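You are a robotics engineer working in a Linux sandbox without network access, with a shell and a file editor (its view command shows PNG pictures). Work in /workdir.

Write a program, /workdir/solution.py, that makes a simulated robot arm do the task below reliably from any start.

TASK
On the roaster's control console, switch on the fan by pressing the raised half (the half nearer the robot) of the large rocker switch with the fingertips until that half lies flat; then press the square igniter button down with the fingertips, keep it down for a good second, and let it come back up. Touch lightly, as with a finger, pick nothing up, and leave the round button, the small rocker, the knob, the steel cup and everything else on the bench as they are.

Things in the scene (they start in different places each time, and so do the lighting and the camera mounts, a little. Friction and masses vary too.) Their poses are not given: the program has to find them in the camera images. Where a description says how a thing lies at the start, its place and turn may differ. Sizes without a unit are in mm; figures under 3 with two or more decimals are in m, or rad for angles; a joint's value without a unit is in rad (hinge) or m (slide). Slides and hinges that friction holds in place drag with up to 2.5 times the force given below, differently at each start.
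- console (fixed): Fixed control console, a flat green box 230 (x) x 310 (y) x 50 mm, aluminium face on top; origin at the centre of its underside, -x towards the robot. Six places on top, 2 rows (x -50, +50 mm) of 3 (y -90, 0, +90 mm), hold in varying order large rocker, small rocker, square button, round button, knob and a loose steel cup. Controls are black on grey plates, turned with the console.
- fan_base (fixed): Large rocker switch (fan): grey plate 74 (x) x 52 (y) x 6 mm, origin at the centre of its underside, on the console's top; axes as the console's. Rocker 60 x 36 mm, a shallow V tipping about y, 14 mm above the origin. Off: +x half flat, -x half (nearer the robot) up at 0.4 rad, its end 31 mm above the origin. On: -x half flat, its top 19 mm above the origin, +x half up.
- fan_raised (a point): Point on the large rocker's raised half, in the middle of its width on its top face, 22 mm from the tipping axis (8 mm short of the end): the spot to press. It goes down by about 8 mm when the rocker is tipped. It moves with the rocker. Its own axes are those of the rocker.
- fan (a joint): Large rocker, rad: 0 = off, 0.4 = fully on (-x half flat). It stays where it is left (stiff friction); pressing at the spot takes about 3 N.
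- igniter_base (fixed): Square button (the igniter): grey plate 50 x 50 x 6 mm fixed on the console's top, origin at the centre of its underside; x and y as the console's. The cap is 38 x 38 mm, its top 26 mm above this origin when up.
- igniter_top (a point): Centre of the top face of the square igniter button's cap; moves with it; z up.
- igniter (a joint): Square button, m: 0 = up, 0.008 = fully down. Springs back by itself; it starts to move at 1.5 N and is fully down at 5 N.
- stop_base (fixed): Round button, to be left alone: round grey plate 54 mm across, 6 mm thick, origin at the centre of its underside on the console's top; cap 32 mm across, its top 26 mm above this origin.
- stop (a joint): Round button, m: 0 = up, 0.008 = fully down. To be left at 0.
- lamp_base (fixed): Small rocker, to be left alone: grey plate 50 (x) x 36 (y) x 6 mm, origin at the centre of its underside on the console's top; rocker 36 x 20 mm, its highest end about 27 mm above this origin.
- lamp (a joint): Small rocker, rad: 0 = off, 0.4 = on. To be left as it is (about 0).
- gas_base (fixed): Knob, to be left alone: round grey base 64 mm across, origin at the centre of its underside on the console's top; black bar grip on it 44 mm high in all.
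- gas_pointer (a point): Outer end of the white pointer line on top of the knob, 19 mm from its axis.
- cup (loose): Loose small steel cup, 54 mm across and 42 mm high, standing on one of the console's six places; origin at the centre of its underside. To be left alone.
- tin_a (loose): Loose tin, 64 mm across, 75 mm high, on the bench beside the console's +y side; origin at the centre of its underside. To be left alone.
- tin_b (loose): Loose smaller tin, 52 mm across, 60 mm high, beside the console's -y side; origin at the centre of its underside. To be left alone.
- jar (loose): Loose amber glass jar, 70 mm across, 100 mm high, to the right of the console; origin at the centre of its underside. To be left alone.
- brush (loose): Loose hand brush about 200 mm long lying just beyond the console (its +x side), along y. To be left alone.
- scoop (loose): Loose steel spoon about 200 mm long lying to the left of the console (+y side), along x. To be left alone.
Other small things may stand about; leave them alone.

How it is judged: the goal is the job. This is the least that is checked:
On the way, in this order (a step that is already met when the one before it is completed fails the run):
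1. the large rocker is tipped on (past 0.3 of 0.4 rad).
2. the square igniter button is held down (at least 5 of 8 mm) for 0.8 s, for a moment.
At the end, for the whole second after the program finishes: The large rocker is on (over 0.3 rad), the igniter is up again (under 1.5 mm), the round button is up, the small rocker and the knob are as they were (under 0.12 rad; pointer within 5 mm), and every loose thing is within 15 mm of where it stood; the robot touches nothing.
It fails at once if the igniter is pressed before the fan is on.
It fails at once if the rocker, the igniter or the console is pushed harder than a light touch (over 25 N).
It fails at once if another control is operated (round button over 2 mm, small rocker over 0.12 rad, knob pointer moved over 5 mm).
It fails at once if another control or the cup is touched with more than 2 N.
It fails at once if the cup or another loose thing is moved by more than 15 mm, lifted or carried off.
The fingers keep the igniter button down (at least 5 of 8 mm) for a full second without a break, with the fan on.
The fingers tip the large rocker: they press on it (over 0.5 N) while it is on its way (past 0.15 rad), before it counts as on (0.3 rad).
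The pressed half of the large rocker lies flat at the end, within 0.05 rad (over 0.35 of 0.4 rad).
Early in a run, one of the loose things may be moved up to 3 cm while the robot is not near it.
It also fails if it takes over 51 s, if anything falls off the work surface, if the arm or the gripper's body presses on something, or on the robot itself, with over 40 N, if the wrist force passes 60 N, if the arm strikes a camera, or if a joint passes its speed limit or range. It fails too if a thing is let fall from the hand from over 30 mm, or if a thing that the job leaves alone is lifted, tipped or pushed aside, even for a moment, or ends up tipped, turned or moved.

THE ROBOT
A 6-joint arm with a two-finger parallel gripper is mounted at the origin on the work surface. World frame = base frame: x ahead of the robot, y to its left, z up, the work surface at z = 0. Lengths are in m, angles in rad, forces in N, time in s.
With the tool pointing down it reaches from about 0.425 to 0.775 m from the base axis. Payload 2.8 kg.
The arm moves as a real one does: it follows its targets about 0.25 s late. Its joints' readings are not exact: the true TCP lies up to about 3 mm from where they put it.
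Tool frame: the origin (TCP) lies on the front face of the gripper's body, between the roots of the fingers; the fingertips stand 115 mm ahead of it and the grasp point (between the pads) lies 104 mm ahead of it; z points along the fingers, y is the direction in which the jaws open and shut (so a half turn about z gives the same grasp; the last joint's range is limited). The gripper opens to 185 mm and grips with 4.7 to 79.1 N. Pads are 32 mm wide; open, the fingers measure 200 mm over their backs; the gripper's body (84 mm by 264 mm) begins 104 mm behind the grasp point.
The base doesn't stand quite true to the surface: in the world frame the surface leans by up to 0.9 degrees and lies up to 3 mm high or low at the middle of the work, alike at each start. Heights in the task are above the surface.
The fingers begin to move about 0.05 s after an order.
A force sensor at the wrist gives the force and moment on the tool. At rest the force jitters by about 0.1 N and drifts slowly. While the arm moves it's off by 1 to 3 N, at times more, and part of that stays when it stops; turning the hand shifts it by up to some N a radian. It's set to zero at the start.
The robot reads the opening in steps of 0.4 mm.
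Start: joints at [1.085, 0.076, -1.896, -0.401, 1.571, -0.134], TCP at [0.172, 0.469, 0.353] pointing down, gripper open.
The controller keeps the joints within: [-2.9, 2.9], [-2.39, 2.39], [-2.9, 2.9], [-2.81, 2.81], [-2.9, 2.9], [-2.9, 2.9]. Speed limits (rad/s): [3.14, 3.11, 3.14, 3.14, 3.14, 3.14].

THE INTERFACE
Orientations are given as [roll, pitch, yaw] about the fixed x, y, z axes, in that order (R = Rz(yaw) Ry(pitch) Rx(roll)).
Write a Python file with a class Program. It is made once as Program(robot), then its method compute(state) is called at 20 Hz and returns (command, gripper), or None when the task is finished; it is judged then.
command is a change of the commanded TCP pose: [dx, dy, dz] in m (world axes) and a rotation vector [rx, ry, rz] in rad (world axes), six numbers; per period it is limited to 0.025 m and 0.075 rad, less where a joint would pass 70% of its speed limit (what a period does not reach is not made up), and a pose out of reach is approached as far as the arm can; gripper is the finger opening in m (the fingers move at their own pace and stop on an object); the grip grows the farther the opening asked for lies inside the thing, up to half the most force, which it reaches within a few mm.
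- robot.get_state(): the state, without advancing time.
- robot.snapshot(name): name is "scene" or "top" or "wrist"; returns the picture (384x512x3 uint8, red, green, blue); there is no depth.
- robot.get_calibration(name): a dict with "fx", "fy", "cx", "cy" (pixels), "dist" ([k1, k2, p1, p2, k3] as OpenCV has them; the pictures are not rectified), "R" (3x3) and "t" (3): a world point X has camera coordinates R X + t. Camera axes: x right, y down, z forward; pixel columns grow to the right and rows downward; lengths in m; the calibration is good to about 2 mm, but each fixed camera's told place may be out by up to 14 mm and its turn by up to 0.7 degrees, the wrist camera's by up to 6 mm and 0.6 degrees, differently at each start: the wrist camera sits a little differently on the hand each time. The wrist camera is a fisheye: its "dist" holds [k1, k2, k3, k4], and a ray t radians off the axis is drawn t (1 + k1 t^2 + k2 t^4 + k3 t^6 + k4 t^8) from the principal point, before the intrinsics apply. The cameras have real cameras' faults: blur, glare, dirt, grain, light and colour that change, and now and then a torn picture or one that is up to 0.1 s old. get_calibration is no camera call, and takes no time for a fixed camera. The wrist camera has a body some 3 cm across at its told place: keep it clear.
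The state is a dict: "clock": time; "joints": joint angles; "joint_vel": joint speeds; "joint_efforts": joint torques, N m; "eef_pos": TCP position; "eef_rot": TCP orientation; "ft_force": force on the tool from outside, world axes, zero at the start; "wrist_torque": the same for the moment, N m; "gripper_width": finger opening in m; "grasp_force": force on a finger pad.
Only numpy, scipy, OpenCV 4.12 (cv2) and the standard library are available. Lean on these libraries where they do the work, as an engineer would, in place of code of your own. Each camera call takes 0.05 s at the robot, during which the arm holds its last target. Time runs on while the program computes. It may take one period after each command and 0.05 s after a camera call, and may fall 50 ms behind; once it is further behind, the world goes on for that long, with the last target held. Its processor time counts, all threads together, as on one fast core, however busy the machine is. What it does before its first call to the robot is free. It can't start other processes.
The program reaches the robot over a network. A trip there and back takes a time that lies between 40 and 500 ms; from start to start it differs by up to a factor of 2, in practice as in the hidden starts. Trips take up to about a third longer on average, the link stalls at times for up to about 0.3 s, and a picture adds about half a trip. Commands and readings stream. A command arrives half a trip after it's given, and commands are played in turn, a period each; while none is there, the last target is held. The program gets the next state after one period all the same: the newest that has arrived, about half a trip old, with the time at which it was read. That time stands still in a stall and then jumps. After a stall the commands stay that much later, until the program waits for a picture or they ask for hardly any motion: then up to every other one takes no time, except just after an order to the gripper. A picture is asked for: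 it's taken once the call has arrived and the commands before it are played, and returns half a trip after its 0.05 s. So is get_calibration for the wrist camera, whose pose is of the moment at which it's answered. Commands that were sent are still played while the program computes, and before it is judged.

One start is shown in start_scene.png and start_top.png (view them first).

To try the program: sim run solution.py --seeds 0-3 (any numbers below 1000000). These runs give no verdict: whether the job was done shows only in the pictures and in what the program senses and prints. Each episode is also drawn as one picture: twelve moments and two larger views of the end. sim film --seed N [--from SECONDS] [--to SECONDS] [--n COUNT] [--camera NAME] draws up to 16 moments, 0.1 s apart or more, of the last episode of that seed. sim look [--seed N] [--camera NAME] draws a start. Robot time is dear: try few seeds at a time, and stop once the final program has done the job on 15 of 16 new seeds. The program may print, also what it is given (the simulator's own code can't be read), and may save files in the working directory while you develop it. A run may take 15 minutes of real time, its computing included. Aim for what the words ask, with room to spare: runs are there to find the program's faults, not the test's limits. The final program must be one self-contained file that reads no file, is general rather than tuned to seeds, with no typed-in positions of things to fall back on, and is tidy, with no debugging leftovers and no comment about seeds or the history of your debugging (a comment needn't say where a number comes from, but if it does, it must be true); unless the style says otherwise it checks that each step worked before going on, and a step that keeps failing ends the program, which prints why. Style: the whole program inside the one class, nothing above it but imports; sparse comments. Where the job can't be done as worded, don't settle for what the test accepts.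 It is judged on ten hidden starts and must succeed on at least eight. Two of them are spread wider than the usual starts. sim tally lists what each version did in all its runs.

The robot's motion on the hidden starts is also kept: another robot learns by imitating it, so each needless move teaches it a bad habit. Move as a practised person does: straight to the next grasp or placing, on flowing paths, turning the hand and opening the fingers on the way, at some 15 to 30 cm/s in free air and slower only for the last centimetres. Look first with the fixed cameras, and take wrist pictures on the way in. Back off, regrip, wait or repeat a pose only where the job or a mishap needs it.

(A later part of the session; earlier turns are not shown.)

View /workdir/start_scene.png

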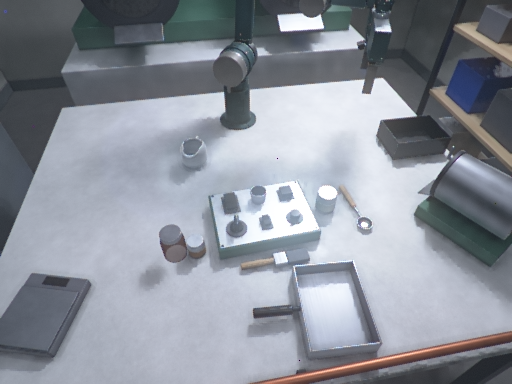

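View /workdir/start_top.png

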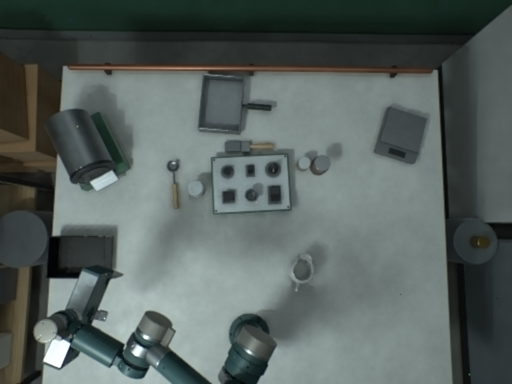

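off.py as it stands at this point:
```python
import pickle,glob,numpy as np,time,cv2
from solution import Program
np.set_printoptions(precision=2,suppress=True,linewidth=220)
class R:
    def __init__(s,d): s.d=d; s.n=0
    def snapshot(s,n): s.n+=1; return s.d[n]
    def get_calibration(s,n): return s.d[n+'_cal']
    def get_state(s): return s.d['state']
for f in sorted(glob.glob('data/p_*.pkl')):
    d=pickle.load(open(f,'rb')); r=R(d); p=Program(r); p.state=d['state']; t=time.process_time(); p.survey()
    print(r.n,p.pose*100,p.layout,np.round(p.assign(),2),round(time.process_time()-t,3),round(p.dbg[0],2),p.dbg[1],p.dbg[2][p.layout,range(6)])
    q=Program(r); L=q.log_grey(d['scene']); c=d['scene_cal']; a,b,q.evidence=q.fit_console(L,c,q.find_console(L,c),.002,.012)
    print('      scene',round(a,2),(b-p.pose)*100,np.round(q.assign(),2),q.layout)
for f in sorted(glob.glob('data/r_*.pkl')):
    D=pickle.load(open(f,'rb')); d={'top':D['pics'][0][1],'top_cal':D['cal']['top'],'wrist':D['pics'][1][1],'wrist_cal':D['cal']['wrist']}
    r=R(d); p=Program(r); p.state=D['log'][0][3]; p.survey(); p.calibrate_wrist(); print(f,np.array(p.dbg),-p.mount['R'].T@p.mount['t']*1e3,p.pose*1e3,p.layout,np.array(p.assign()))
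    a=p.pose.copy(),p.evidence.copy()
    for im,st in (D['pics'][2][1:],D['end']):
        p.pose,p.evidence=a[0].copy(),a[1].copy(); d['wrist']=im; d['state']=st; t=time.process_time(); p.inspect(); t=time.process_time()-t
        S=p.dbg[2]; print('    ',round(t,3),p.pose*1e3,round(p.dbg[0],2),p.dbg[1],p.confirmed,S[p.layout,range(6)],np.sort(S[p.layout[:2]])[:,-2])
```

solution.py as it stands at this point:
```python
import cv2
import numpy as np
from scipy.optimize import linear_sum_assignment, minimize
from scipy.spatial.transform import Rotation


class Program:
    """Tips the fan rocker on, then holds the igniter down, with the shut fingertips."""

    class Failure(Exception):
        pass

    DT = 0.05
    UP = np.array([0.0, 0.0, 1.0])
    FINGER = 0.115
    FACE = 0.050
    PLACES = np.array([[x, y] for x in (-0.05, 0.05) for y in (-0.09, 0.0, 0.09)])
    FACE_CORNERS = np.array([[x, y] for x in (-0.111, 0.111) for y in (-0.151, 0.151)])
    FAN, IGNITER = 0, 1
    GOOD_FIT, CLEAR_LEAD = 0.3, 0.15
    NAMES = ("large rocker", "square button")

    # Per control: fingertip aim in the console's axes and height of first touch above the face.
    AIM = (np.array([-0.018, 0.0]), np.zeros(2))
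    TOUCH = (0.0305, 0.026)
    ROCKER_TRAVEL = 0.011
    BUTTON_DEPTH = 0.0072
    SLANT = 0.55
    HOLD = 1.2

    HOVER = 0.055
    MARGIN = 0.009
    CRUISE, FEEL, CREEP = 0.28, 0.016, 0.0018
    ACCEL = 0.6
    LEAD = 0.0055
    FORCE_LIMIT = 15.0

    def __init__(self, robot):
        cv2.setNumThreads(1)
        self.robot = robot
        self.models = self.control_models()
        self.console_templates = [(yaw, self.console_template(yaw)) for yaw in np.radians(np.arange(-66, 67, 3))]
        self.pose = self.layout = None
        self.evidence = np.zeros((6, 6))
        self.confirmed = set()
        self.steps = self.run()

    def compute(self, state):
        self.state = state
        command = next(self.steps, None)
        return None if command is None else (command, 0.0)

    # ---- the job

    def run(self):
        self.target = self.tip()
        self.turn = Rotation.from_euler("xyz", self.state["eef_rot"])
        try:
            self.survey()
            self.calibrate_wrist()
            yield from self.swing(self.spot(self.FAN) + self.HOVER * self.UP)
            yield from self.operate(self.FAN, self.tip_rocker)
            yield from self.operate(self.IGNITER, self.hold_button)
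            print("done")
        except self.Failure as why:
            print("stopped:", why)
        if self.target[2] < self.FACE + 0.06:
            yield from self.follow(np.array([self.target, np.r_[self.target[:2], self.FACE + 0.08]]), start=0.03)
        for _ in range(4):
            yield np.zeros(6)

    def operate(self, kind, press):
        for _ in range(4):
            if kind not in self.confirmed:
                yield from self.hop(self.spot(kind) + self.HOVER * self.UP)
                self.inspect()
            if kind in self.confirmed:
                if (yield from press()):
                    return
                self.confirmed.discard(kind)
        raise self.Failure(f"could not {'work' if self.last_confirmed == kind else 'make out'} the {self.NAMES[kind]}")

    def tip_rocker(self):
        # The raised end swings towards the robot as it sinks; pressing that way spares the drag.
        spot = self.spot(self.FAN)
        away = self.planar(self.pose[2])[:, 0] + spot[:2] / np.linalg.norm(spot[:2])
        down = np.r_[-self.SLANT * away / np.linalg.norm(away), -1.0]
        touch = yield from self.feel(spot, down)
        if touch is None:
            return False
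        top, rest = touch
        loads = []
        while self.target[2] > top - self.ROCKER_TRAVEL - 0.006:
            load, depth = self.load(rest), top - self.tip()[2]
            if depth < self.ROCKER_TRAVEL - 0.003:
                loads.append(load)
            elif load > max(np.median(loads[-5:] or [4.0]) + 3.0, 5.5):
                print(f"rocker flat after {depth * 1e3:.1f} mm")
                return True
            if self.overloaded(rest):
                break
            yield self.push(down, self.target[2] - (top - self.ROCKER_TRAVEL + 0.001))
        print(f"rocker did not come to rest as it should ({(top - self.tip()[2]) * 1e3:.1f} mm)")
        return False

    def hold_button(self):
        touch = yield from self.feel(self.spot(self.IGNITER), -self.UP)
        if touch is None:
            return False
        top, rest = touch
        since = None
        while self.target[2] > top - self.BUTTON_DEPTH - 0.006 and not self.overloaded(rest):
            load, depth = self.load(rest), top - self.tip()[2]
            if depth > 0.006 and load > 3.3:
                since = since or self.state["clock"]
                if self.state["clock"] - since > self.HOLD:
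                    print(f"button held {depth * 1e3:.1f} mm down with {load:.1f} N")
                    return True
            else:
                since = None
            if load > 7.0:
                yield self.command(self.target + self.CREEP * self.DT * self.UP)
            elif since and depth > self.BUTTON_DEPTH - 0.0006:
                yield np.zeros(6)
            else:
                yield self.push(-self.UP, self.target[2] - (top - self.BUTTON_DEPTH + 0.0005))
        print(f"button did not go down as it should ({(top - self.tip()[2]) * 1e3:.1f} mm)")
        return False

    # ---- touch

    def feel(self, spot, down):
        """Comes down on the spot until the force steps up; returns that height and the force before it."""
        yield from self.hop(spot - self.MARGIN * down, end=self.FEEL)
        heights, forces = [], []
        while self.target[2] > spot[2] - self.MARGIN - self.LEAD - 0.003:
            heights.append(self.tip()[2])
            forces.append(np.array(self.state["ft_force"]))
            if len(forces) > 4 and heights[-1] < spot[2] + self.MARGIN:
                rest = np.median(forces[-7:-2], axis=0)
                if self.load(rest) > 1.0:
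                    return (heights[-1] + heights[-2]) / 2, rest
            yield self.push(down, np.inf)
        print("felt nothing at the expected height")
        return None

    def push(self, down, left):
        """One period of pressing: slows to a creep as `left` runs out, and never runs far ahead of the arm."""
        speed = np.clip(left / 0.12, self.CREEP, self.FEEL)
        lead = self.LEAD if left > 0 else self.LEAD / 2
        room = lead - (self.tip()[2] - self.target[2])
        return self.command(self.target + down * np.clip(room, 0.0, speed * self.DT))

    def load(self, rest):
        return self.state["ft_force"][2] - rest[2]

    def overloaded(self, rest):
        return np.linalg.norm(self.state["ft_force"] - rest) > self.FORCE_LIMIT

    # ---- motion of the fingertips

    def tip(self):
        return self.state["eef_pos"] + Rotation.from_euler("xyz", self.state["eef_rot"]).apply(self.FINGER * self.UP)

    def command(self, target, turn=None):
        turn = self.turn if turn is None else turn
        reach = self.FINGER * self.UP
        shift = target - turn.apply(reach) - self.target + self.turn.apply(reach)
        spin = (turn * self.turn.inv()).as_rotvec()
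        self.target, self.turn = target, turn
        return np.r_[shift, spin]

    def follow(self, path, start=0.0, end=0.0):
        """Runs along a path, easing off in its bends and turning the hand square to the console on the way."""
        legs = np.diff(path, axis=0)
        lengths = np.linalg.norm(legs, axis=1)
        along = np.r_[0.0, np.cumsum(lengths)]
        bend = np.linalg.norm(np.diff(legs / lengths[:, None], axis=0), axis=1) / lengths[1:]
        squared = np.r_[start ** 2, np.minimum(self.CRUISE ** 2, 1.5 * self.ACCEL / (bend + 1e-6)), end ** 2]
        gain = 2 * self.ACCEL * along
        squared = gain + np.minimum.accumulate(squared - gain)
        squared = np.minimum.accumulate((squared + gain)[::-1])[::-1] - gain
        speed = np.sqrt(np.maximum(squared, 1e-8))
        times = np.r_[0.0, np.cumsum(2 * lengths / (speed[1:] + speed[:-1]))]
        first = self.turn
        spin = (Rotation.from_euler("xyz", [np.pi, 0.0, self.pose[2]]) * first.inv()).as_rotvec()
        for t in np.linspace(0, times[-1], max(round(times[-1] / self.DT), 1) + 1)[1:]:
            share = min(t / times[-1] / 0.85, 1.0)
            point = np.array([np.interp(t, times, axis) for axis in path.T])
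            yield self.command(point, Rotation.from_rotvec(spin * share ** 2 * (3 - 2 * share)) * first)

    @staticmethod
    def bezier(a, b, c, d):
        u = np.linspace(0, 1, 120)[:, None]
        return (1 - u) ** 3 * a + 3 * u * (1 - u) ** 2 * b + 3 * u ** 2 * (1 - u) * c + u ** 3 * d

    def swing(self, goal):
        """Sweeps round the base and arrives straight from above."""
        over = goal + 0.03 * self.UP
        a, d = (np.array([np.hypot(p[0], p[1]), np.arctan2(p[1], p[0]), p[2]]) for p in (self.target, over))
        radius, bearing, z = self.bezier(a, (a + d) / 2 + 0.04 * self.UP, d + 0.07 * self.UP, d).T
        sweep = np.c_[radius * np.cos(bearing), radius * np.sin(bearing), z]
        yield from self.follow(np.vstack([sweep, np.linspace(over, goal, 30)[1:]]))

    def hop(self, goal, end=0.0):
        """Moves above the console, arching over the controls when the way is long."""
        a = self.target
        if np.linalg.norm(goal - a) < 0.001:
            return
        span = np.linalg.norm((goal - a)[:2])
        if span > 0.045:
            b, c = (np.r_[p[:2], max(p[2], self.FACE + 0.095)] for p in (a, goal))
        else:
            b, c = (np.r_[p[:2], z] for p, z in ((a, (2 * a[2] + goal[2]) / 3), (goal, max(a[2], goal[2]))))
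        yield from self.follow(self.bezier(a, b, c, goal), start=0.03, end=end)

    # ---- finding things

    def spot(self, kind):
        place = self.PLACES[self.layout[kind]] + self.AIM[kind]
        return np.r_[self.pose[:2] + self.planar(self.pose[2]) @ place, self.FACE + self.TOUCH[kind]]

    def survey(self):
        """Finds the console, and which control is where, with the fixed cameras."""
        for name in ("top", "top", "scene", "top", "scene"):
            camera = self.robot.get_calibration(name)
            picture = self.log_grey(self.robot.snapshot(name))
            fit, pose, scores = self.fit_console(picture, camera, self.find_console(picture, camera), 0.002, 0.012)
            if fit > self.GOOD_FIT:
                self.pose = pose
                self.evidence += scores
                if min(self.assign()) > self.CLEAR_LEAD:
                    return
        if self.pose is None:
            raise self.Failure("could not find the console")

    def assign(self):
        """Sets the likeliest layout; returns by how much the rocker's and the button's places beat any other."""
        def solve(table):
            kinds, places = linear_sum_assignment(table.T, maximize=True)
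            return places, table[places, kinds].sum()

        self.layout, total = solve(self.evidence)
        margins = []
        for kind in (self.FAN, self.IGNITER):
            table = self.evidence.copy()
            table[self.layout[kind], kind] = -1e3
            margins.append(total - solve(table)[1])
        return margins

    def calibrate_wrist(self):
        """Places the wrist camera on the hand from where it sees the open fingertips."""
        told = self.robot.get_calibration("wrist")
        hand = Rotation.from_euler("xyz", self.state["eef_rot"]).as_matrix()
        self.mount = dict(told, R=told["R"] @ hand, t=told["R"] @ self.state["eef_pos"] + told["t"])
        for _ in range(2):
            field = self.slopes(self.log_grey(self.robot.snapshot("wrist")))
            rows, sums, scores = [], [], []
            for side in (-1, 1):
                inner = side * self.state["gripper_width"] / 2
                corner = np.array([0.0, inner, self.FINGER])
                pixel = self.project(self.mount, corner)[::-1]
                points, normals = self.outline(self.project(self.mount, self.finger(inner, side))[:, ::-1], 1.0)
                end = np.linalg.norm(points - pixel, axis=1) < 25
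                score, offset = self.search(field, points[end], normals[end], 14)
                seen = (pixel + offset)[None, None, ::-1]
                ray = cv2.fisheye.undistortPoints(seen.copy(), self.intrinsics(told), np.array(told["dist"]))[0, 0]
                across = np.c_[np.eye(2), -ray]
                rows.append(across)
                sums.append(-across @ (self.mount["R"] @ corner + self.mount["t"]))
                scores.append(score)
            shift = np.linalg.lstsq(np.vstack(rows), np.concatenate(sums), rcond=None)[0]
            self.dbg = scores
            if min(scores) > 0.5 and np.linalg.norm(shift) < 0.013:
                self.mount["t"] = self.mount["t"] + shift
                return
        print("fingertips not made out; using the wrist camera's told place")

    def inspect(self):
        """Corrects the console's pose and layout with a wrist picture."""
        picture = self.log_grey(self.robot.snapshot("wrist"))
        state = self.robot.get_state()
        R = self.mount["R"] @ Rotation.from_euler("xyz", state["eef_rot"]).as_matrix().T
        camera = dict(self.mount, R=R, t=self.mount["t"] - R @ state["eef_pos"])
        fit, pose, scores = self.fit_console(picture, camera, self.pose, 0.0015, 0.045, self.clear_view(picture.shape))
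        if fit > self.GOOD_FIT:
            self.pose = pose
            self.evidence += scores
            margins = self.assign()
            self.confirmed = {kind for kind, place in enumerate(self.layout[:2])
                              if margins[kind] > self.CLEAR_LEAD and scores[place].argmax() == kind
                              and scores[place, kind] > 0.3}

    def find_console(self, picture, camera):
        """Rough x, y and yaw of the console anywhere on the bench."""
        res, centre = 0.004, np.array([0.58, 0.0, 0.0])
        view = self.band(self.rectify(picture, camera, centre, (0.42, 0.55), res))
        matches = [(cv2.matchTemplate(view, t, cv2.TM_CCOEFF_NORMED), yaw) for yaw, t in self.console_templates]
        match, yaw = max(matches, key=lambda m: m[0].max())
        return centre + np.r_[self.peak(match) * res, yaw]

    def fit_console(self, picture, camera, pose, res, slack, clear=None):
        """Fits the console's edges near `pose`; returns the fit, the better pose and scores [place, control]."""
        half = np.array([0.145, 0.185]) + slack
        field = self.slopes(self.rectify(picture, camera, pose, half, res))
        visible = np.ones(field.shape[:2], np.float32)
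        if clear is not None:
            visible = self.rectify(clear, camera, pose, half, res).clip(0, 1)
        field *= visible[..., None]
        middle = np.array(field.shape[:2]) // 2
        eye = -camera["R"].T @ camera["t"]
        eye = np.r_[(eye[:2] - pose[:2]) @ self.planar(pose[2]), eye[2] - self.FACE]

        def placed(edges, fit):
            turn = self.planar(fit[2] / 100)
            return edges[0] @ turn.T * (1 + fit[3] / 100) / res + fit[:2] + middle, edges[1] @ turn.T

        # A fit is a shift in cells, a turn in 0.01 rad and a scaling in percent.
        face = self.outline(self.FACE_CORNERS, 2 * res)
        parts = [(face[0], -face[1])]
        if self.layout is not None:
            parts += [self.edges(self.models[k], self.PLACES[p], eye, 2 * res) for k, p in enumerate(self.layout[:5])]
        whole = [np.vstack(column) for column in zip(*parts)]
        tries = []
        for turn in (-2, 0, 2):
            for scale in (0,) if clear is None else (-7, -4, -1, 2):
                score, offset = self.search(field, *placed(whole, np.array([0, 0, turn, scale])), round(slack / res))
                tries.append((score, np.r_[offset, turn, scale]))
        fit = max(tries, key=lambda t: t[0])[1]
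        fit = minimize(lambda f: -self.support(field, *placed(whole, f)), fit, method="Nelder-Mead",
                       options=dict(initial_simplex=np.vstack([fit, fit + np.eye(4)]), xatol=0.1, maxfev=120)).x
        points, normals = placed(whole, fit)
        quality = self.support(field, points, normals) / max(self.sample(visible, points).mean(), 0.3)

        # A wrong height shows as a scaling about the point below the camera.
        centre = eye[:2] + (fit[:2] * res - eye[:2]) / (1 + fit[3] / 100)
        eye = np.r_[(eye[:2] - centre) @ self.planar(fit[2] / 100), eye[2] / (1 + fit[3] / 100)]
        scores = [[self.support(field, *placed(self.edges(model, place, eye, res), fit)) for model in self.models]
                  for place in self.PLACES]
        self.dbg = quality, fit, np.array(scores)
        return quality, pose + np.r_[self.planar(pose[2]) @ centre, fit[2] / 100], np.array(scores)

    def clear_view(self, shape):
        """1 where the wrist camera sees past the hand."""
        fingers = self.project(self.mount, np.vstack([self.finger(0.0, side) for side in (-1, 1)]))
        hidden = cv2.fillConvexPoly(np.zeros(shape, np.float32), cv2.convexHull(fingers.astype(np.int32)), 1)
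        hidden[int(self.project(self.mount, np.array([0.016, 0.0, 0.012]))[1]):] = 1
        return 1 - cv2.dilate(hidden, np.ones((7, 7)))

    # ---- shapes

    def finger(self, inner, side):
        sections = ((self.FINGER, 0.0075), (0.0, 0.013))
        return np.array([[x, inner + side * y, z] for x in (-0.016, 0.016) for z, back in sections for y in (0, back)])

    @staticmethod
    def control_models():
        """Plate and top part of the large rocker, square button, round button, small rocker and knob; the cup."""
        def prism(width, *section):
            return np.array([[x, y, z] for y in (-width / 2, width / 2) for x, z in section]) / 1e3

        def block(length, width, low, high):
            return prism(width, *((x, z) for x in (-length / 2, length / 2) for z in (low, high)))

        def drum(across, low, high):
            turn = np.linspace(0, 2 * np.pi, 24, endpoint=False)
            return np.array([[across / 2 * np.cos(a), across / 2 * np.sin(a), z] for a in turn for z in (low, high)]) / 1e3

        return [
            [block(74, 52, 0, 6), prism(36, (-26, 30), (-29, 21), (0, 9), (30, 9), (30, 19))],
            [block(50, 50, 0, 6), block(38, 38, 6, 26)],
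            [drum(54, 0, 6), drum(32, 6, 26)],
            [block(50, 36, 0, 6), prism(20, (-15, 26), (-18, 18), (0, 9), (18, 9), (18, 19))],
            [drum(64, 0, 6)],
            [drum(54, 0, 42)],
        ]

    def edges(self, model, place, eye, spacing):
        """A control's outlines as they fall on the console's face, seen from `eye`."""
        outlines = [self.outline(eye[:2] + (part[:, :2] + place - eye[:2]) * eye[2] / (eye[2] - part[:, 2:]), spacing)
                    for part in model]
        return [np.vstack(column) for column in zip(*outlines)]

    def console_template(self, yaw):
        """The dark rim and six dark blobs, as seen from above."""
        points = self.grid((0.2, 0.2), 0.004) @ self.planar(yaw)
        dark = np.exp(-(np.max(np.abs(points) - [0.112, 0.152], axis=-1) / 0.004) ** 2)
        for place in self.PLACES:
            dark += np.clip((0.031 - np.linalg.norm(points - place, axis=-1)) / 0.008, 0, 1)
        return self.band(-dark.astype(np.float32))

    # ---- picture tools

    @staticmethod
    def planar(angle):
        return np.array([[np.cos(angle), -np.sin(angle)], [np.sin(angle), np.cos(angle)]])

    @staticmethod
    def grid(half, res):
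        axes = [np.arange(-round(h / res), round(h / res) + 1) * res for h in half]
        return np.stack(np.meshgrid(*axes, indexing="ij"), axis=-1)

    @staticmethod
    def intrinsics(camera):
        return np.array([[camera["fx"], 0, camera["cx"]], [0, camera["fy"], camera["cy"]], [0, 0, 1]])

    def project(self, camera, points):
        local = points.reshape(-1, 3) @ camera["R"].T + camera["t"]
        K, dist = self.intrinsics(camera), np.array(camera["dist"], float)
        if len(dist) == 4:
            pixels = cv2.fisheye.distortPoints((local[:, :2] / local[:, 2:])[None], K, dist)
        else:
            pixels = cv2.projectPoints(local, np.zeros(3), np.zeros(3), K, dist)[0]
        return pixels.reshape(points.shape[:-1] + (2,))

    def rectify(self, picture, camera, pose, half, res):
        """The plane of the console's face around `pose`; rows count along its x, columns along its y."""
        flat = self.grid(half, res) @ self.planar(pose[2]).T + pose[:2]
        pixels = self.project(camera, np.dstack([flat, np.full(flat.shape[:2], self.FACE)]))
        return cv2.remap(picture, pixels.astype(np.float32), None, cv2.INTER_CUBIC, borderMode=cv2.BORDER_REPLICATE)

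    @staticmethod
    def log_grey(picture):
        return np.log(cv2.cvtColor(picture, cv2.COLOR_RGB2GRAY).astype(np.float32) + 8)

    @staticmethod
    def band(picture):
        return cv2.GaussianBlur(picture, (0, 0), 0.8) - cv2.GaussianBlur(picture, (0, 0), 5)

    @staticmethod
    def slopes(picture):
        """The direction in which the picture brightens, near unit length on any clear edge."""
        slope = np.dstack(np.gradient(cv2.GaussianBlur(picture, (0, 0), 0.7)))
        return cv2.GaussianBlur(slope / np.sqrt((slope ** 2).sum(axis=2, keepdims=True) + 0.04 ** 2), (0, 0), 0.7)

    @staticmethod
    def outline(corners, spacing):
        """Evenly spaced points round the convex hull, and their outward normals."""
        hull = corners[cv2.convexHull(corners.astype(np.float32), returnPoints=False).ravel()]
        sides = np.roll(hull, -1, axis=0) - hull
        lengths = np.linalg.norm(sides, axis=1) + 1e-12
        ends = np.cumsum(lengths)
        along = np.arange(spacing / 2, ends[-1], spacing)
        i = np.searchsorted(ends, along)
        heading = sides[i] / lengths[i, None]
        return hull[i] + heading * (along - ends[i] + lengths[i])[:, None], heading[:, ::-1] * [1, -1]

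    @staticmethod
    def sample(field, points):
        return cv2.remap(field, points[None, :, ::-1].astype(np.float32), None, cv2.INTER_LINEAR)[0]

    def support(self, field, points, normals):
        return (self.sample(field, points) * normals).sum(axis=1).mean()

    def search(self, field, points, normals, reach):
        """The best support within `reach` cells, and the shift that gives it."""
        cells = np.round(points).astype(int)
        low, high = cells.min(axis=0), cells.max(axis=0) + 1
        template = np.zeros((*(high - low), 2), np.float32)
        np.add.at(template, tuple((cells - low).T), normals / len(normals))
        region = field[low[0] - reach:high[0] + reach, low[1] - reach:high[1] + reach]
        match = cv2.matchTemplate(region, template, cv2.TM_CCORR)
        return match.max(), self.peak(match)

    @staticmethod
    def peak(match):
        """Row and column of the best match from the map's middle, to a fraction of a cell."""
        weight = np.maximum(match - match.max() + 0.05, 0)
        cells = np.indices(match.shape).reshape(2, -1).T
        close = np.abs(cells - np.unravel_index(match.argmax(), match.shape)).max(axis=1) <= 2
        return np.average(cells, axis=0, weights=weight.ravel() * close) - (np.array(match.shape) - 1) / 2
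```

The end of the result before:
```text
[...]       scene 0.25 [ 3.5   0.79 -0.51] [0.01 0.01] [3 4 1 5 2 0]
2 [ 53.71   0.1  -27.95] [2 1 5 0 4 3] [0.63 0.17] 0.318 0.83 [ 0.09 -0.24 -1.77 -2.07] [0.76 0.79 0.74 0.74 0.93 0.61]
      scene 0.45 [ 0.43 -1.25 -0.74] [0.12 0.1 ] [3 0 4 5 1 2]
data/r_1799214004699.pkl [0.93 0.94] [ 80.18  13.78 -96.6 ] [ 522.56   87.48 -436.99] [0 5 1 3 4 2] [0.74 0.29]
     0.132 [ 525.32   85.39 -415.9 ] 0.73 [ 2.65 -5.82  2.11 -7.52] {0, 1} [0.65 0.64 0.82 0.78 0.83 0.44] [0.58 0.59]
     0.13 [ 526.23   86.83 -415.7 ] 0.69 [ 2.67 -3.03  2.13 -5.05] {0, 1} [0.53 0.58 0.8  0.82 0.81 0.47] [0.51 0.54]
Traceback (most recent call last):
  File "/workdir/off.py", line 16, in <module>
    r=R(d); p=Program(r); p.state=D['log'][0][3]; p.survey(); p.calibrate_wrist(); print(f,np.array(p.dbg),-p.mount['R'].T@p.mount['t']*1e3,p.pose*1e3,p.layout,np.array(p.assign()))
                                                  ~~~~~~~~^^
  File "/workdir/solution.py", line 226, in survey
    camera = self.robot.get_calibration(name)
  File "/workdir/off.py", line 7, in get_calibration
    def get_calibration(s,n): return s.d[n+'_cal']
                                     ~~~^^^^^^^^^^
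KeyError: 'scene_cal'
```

```bash
cd /workdir; python3 - <<'E'
s=open('solution.py').read()
a=s.index('    def survey('); b=s.index('    def assign(')
s=s[:a]+'''    def survey(self):
        """Finds the console, and which control is where, with the fixed cameras."""
        best = 0.35
        for name in ("top", "top", "scene", "top", "scene"):
            camera = self.robot.get_calibration(name)
            picture = self.log_grey(self.robot.snapshot(name))
            score, pose = self.find_console(picture, camera)
            if score > best:
                best, self.pose = score, pose
            if self.pose is not None:
                self.evidence += self.match_controls(picture, camera, 0.002, 0.012 if best == score else 0.03)
                if min(self.assign()) > self.CLEAR_LEAD and best > 0.55:
                    return
        if self.pose is None:
            raise self.Failure("could not find the console")

'''+s[b:]
a=s.index('    def inspect('); b=s.index('    def clear_view(')
s=s[:a]+'''    def inspect(self):
        """Corrects the console's pose and layout with a wrist picture."""
        picture = self.log_grey(self.robot.snapshot("wrist"))
        state = self.robot.get_state()
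        R = self.mount["R"] @ Rotation.from_euler("xyz", state["eef_rot"]).as_matrix().T
        camera = dict(self.mount, R=R, t=self.mount["t"] - R @ state["eef_pos"])
        clear = self.clear_view(picture.shape)
        quality, pose, rise = self.fit_console(picture, camera, clear)
        if quality < 0.4:
            return
        self.pose = pose
        camera["t"] = camera["t"] - rise * R[:, 2]
        scores = self.match_controls(picture, camera, 0.002, 0.002, clear)
        self.dbg2 = scores, picture, camera, clear
        self.evidence += scores
        margins = self.assign()
        self.confirmed = {kind for kind, place in enumerate(self.layout[:2])
                          if margins[kind] > self.CLEAR_LEAD and scores[place].argmax() == kind
                          and scores[place, kind] > 0.3}

    def find_console(self, picture, camera):
        """Score and rough x, y and yaw of the console anywhere on the bench."""
        res, centre = 0.004, np.array([0.58, 0.0, 0.0])
        view = self.band(self.rectify(picture, camera, centre, (0.42, 0.55), res), 0.8, 5)
        matches = [(cv2.matchTemplate(view, t, cv2.TM_CCOEFF_NORMED), yaw) for yaw, t in self.console_templates]
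        match, yaw = max(matches, key=lambda m: m[0].max())
        return match.max(), centre + np.r_[self.peak(match) * res, yaw]

    def fit_console(self, picture, camera, clear):
        """Fits the edges of the face and controls; returns the quality, the pose and the camera's extra height."""
        res, reach = 0.0015, 32
        half = np.array([0.145, 0.185]) + reach * res
        visible = self.rectify(clear, camera, self.pose, half, res).clip(0, 1)
        field = self.slopes(self.rectify(picture, camera, self.pose, half, res)) * visible[..., None]
        eye = self.eye(camera)
        rim, outward = self.outline(self.FACE_CORNERS, 2 * res)
        edges = [(rim, -outward)] + [self.outline(self.flatten(part, self.PLACES[place], eye), 2 * res)
                                     for model, place in zip(self.models[:-1], self.layout) for part in model]
        points, normals = (np.vstack(column) for column in zip(*edges))

        def placed(fit):
            # A fit is a shift in cells, a turn in 0.01 rad and a scaling in percent.
            turn = self.planar(fit[2] / 100)
            return points @ turn.T * (1 + fit[3] / 100) / res + fit[:2] + np.array(visible.shape) // 2, normals @ turn.T

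        tries = []
        for turn in (-2.5, 0, 2.5):
            for scale in (-9, -6, -3, 0):
                score, offset = self.search(field, *placed(np.array([0, 0, turn, scale])), reach)
                tries.append((score, np.r_[offset, turn, scale]))
        fit = max(tries, key=lambda t: t[0])[1]
        best = minimize(lambda f: -self.support(field, *placed(f)), fit, method="Nelder-Mead",
                        options=dict(initial_simplex=np.vstack([fit, fit + np.eye(4)]), xatol=0.1, maxfev=120))
        quality = -best.fun / max(self.sample(visible, placed(best.x)[0]).mean(), 0.3)
        self.dbg = quality, best.x

        # A wrong height shows as a scaling about the point below the camera.
        scale = 1 + best.x[3] / 100
        centre = eye[:2] + (best.x[:2] * res - eye[:2]) / scale
        return quality, self.pose + np.r_[self.planar(self.pose[2]) @ centre, best.x[2] / 100], eye[2] * (1 / scale - 1)

    def match_controls(self, picture, camera, res, slack, clear=None):
        """How well each control's picture correlates with each place: [place, control]."""
        half, reach = round(0.044 / res), round((0.044 + slack) / res)
        size = self.PLACES[-1] + (reach + 1) * res
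        view = self.rectify(picture, camera, self.pose, size, res)
        visible = np.ones_like(view) if clear is None else self.rectify(clear, camera, self.pose, size, res).clip(0, 1)
        mean = cv2.GaussianBlur(view * visible, (0, 0), self.C) / (cv2.GaussianBlur(visible, (0, 0), self.C) + 1e-4)
        view = cv2.GaussianBlur((view - mean) * visible, (0, 0), 0.5)
        eye, scores = self.eye(camera), np.zeros((6, 6))
        for p, place in enumerate(self.PLACES):
            i, j = np.round(place / res).astype(int) + np.array(view.shape) // 2
            patch = view[i - reach:i + reach + 1, j - reach:j + reach + 1]
            seen = visible[i - half:i + half + 1, j - half:j + half + 1]
            if seen.mean() < 0.3:
                continue
            for k, model in enumerate(self.models):
                canvas = np.full((4 * (2 * half + 1),) * 2, 255, np.uint8)
                for part, shade in zip(model, (self.SH, 0)):
                    corners = ((self.flatten(part, place, eye) - place) / res + half) * 4 + 1.5
                    cv2.fillConvexPoly(canvas, cv2.convexHull(np.round(corners[:, ::-1]).astype(np.int32)), shade)
                template = cv2.resize(canvas, seen.shape, interpolation=cv2.INTER_AREA).astype(np.float32)
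                template = self.band(template, self.F, self.C) * seen
                scores[p, k] = cv2.matchTemplate(patch, template, cv2.TM_CCOEFF_NORMED).max()
        return scores

    C,F,SH=3,1,100

    def eye(self, camera):
        """The camera's place in the console's axes, from the middle of its face."""
        eye = -camera["R"].T @ camera["t"]
        return np.r_[(eye[:2] - self.pose[:2]) @ self.planar(self.pose[2]), eye[2] - self.FACE]

'''+s[b:]
a=s.index('    def edges('); b=s.index('    def console_template(')
s=s[:a]+'''    @staticmethod
    def flatten(part, place, eye):
        """Where a part's corners fall on the console's face, seen from `eye`."""
        return eye[:2] + (part[:, :2] + place - eye[:2]) * eye[2] / (eye[2] - part[:, 2:])

'''+s[b:]
s=s.replace('''def band(picture):
        return cv2.GaussianBlur(picture, (0, 0), 0.8) - cv2.GaussianBlur(picture, (0, 0), 5)''','''def band(picture, fine, coarse):
        return cv2.GaussianBlur(picture, (0, 0), fine) - cv2.GaussianBlur(picture, (0, 0), coarse)''')
s=s.replace('self.band(-dark.astype(np.float32))','self.band(-dark.astype(np.float32), 0.8, 5)')
s=s.replace('GOOD_FIT, CLEAR_LEAD = 0.3, 0.15','CLEAR_LEAD = 0.15')
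open('solution.py','w').write(s)
E
cat > off.py <<'E'
import pickle,glob,numpy as np,time,cv2
from solution import Program
np.set_printoptions(precision=2,suppress=True,linewidth=220)
class R:
    def __init__(s,d): s.d=d; s.n=0
    def snapshot(s,n): s.n+=1; return s.d[n]
    def get_calibration(s,n): return s.d[n+'_cal']
    def get_state(s): return s.d['state']
T=[];W=[];M=[]
for f in sorted(glob.glob('data/p_*.pkl')):
    d=pickle.load(open(f,'rb')); r=R(d); p=Program(r); p.state=d['state']; t=time.process_time(); p.survey()
    print(r.n,p.pose*100,p.layout,np.round(p.assign(),2),round(time.process_time()-t,3),p.evidence[p.layout,range(6)])
    T.append((p.pose,p.layout,p.log_grey(d['top']),d['top_cal'],None))
for f in sorted(glob.glob('data/r_*.pkl')):
    D=pickle.load(open(f,'rb')); d={'top':D['pics'][0][1],'top_cal':D['cal']['top'],'wrist':D['pics'][1][1],'wrist_cal':D['cal']['wrist']}
    r=R(d); p=Program(r); p.state=D['log'][0][3]; p.survey(); p.calibrate_wrist(); M.append(-p.mount['R'].T@p.mount['t']*1e3); print(f,np.array(p.dbg),M[-1],p.pose*1e3,p.layout,np.array(p.assign()))
    T.append((p.pose,p.layout,p.log_grey(d['top']),d['top_cal'],None))
    a=p.pose.copy(),p.evidence.copy()
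    for im,st in (D['pics'][2][1:],D['end']):
        p.pose,p.evidence=a[0].copy(),a[1].copy(); d['wrist']=im; d['state']=st; t=time.process_time(); p.inspect(); t=time.process_time()-t
        S=p.dbg2[0]; print('    ',round(t,3),p.pose*1e3,round(p.dbg[0],2),p.dbg[1],p.confirmed,S[p.layout,range(6)],np.sort(S[p.layout[:2]])[:,-2])
        W.append((p.pose,p.layout)+p.dbg2[1:])
print(np.mean(M,0),np.std(M,0))
pickle.dump((T,W),open('tw.pkl','wb'))
E
python3 off.py
```

```text
1 [ 55.43   0.57 -36.65] [1 4 0 5 2 3] [0.32 0.18] 0.175 [0.73 0.74 0.79 0.71 0.71 0.35]
1 [47.44 16.31 26.18] [4 3 1 5 2 0] [0.41 0.35] 0.164 [0.78 0.88 0.46 0.83 0.45 0.66]
1 [ 54.73  -6.33 -15.71] [0 2 3 4 5 1] [0.52 0.34] 0.163 [0.77 0.83 0.61 0.7  0.32 0.26]
1 [ 54.3  -14.99 -31.42] [2 3 0 1 4 5] [0.44 0.37] 0.166 [0.76 0.78 0.61 0.75 0.31 0.26]
1 [ 51.87   8.48 -41.89] [0 5 1 3 4 2] [0.38 0.41] 0.161 [0.75 0.89 0.68 0.7  0.45 0.37]
1 [58.66  2.58 -5.24] [1 2 3 0 5 4] [0.3  0.25] 0.163 [0.76 0.82 0.77 0.85 0.31 0.31]
1 [54.31 -7.19 -5.24] [2 4 5 3 0 1] [0.29 0.32] 0.158 [0.75 0.85 0.7  0.8  0.45 0.33]
1 [ 52.22   6.19 -15.71] [3 0 1 5 4 2] [0.41 0.34] 0.16 [0.76 0.85 0.68 0.79 0.33 0.34]
1 [58.7  13.68  0.  ] [5 0 4 2 3 1] [0.32 0.3 ] 0.161 [0.66 0.87 0.81 0.67 0.55 0.48]
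1 [ 57.4 -14.5   0. ] [4 1 2 5 3 0] [0.42 0.25] 0.157 [0.81 0.83 0.8  0.78 0.39 0.38]
1 [59.74 -9.53 52.36] [5 1 2 3 4 0] [0.33 0.39] 0.162 [0.68 0.76 0.64 0.65 0.36 0.29]
1 [ 56.79   8.59 -15.71] [5 2 4 1 0 3] [0.46 0.45] 0.162 [0.79 0.85 0.72 0.86 0.46 0.3 ]
1 [48.6   8.22 10.47] [5 4 3 1 0 2] [0.45 0.33] 0.165 [0.86 0.82 0.76 0.87 0.5  0.32]
1 [ 58.54  11.54 -57.6 ] [1 2 4 3 0 5] [0.5  0.49] 0.158 [0.8  0.87 0.8  0.81 0.7  0.42]
1 [52.69 -3.8  26.18] [2 4 1 3 0 5] [0.39 0.28] 0.162 [0.74 0.81 0.68 0.82 0.35 0.42]
1 [ 53.4    0.16 -26.18] [2 1 5 0 4 3] [0.48 0.41] 0.161 [0.77 0.89 0.72 0.78 0.55 0.44]
data/r_1799214004699.pkl [0.93 0.94] [ 80.18  13.78 -96.6 ] [ 518.7    84.77 -418.88] [0 5 1 3 4 2] [0.38 0.41]
     0.146 [ 525.75   85.39 -418.34] 0.72 [ 4.4  -3.08  0.05 -7.55] {0, 1} [0.72 0.83 0.81 0.83 0.4  0.15] [0.29 0.38]
     0.144 [ 526.29   86.87 -414.39] 0.69 [ 4.25 -0.42  0.45 -5.16] {0, 1} [0.71 0.74 0.76 0.83 0.41 0.19] [0.38 0.35]
data/r_1799214004926.pkl [0.94 0.94] [ 76.63  12.31 -95.22] [586.59  25.79 -52.36] [1 2 3 0 5 4] [0.3  0.25]
     0.152 [588.02  27.36 -36.19] 0.79 [ 1.23  0.52  1.62 -6.48] {0, 1} [0.63 0.77 0.78 0.87 0.42 0.21] [0.39 0.37]
     0.149 [588.43  28.78 -34.36] 0.77 [ 1.3   1.64  1.8  -4.09] {0, 1} [0.61 0.76 0.75 0.81 0.43 0.27] [0.41 0.35]
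data/r_1799214004937.pkl [0.94 0.94] [ 80.94  14.08 -90.1 ] [ 542.96 -149.9  -314.16] [2 3 0 1 4 5] [0.44 0.37]
     0.151 [ 544.95 -138.28 -314.17] 0.71 [-0.53 10.43 -0.   -6.11] {0, 1} [0.54 0.65 0.52 0.81 0.03 0.07] [0.38 0.25]
     0.152 [ 545.76 -137.48 -314.2 ] 0.69 [-0.45 10.   -0.   -3.63] {0, 1} [0.6  0.64 0.52 0.76 0.05 0.09] [0.41 0.23]
data/r_1799214005148.pkl [0.92 0.92] [ 86.04  12.59 -93.7 ] [ 547.27  -63.34 -157.08] [0 2 3 4 5 1] [0.52 0.34]
     0.151 [ 534.42  -64.   -151.94] 0.63 [-6.98 -6.37  0.51 -6.96] {0, 1} [0.61 0.84 0.44 0.77 0.38 0.15] [0.3  0.34]
     0.15 [ 535.51  -62.95 -149.71] 0.62 [-6.93 -3.94  0.74 -4.43] {0, 1} [0.56 0.84 0.38 0.79 0.32 0.14] [0.29 0.36]
data/r_1799214008877.pkl [0.95 0.94] [ 81.49  12.26 -87.78] [543.05 -71.94 -52.36] [2 4 5 3 0 1] [0.29 0.32]
     0.151 [545.42 -67.87 -64.4 ] 0.73 [ 1.95  6.45 -1.2  -7.31] {0, 1} [0.66 0.82 0.71 0.82 0.39 0.43] [0.2 0.5]
     0.146 [546.37 -66.4  -61.82] 0.7 [ 2.29  5.85 -0.95 -4.22] {0, 1} [0.64 0.79 0.69 0.78 0.39 0.48] [0.27 0.46]
data/r_1799214008896.pkl [0.94 0.95] [ 81.94  15.15 -91.32] [587.03 136.83   0.  ] [5 0 4 2 3 1] [0.32 0.3 ]
     0.15 [587.12 138.89 -10.43] 0.72 [ 5.04  4.59 -1.04 -6.55] {0, 1} [0.51 0.82 0.77 0.67 0.3  0.2 ] [0.28 0.49]
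     0.145 [587.22 140.09  -8.98] 0.71 [ 3.26  4.15 -0.9  -4.15] {0, 1} [0.57 0.68 0.72 0.   0.3  0.16] [0.27 0.56]
data/r_1799214009244.pkl [0.94 0.94] [ 80.83  11.19 -91.24] [597.39 -95.26 523.6 ] [5 1 2 3 4 0] [0.33 0.39]
     0.151 [ 584.66 -102.04  513.83] 0.74 [-5.2   3.04 -0.98 -5.17] {0, 1} [0.62 0.7  0.   0.79 0.46 0.42] [0.36 0.45]
     0.15 [ 584.91 -100.6   514.68] 0.79 [-6.68  2.51 -0.89 -2.75] {0, 1} [0.59 0.76 0.   0.78 0.57 0.41] [0.34 0.42]
data/r_1799214009404.pkl [0.94 0.94] [ 82.72  15.42 -91.43] [ 522.18   61.91 -157.08] [3 0 1 5 4 2] [0.41 0.34]
     0.15 [ 514.45   69.57 -153.75] 0.68 [ 0.45 -1.38  0.33 -7.61] {0} [0.61 0.   0.63 0.83 0.24 0.18] [0.33 0.  ]
     0.157 [ 515.43   71.07 -157.3 ] 0.71 [-1.23  1.47 -0.02 -5.1 ] {0} [0.65 0.   0.64 0.83 0.22 0.2 ] [0.33 0.  ]
data/r_1799214012672.pkl [0.93 0.94] [ 86.28  10.88 -94.59] [486.01  82.16 104.72] [5 4 3 1 0 2] [0.45 0.33]
     0.152 [499.43  78.66 115.35] 0.7 [12.9   0.13  1.06 -6.  ] {0, 1} [0.74 0.8  0.78 0.63 0.37 0.09] [0.35 0.44]
     0.152 [499.8   80.36 118.37] 0.71 [11.52 -0.18  1.37 -3.58] {0, 1} [0.76 0.79 0.76 0.6  0.3  0.11] [0.35 0.45]
data/r_1799214012959.pkl [0.93 0.93] [ 84.89  18.24 -95.36] [ 573.95 -144.95    0.  ] [4 1 2 5 3 0] [0.42 0.25]
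     0.151 [ 573.82 -146.87   -2.86] 0.72 [ 4.33 -1.83 -0.29 -5.64] {0, 1} [0.66 0.6  0.37 0.74 0.47 0.19] [0.28 0.55]
     0.15 [ 574.61 -145.31   -3.98] 0.71 [ 2.81 -0.58 -0.4  -3.07] {0, 1} [0.63 0.56 0.37 0.74 0.41 0.19] [0.29 0.53]
[ 82.2   13.59 -92.73] [2.79 2.12 2.64]
```

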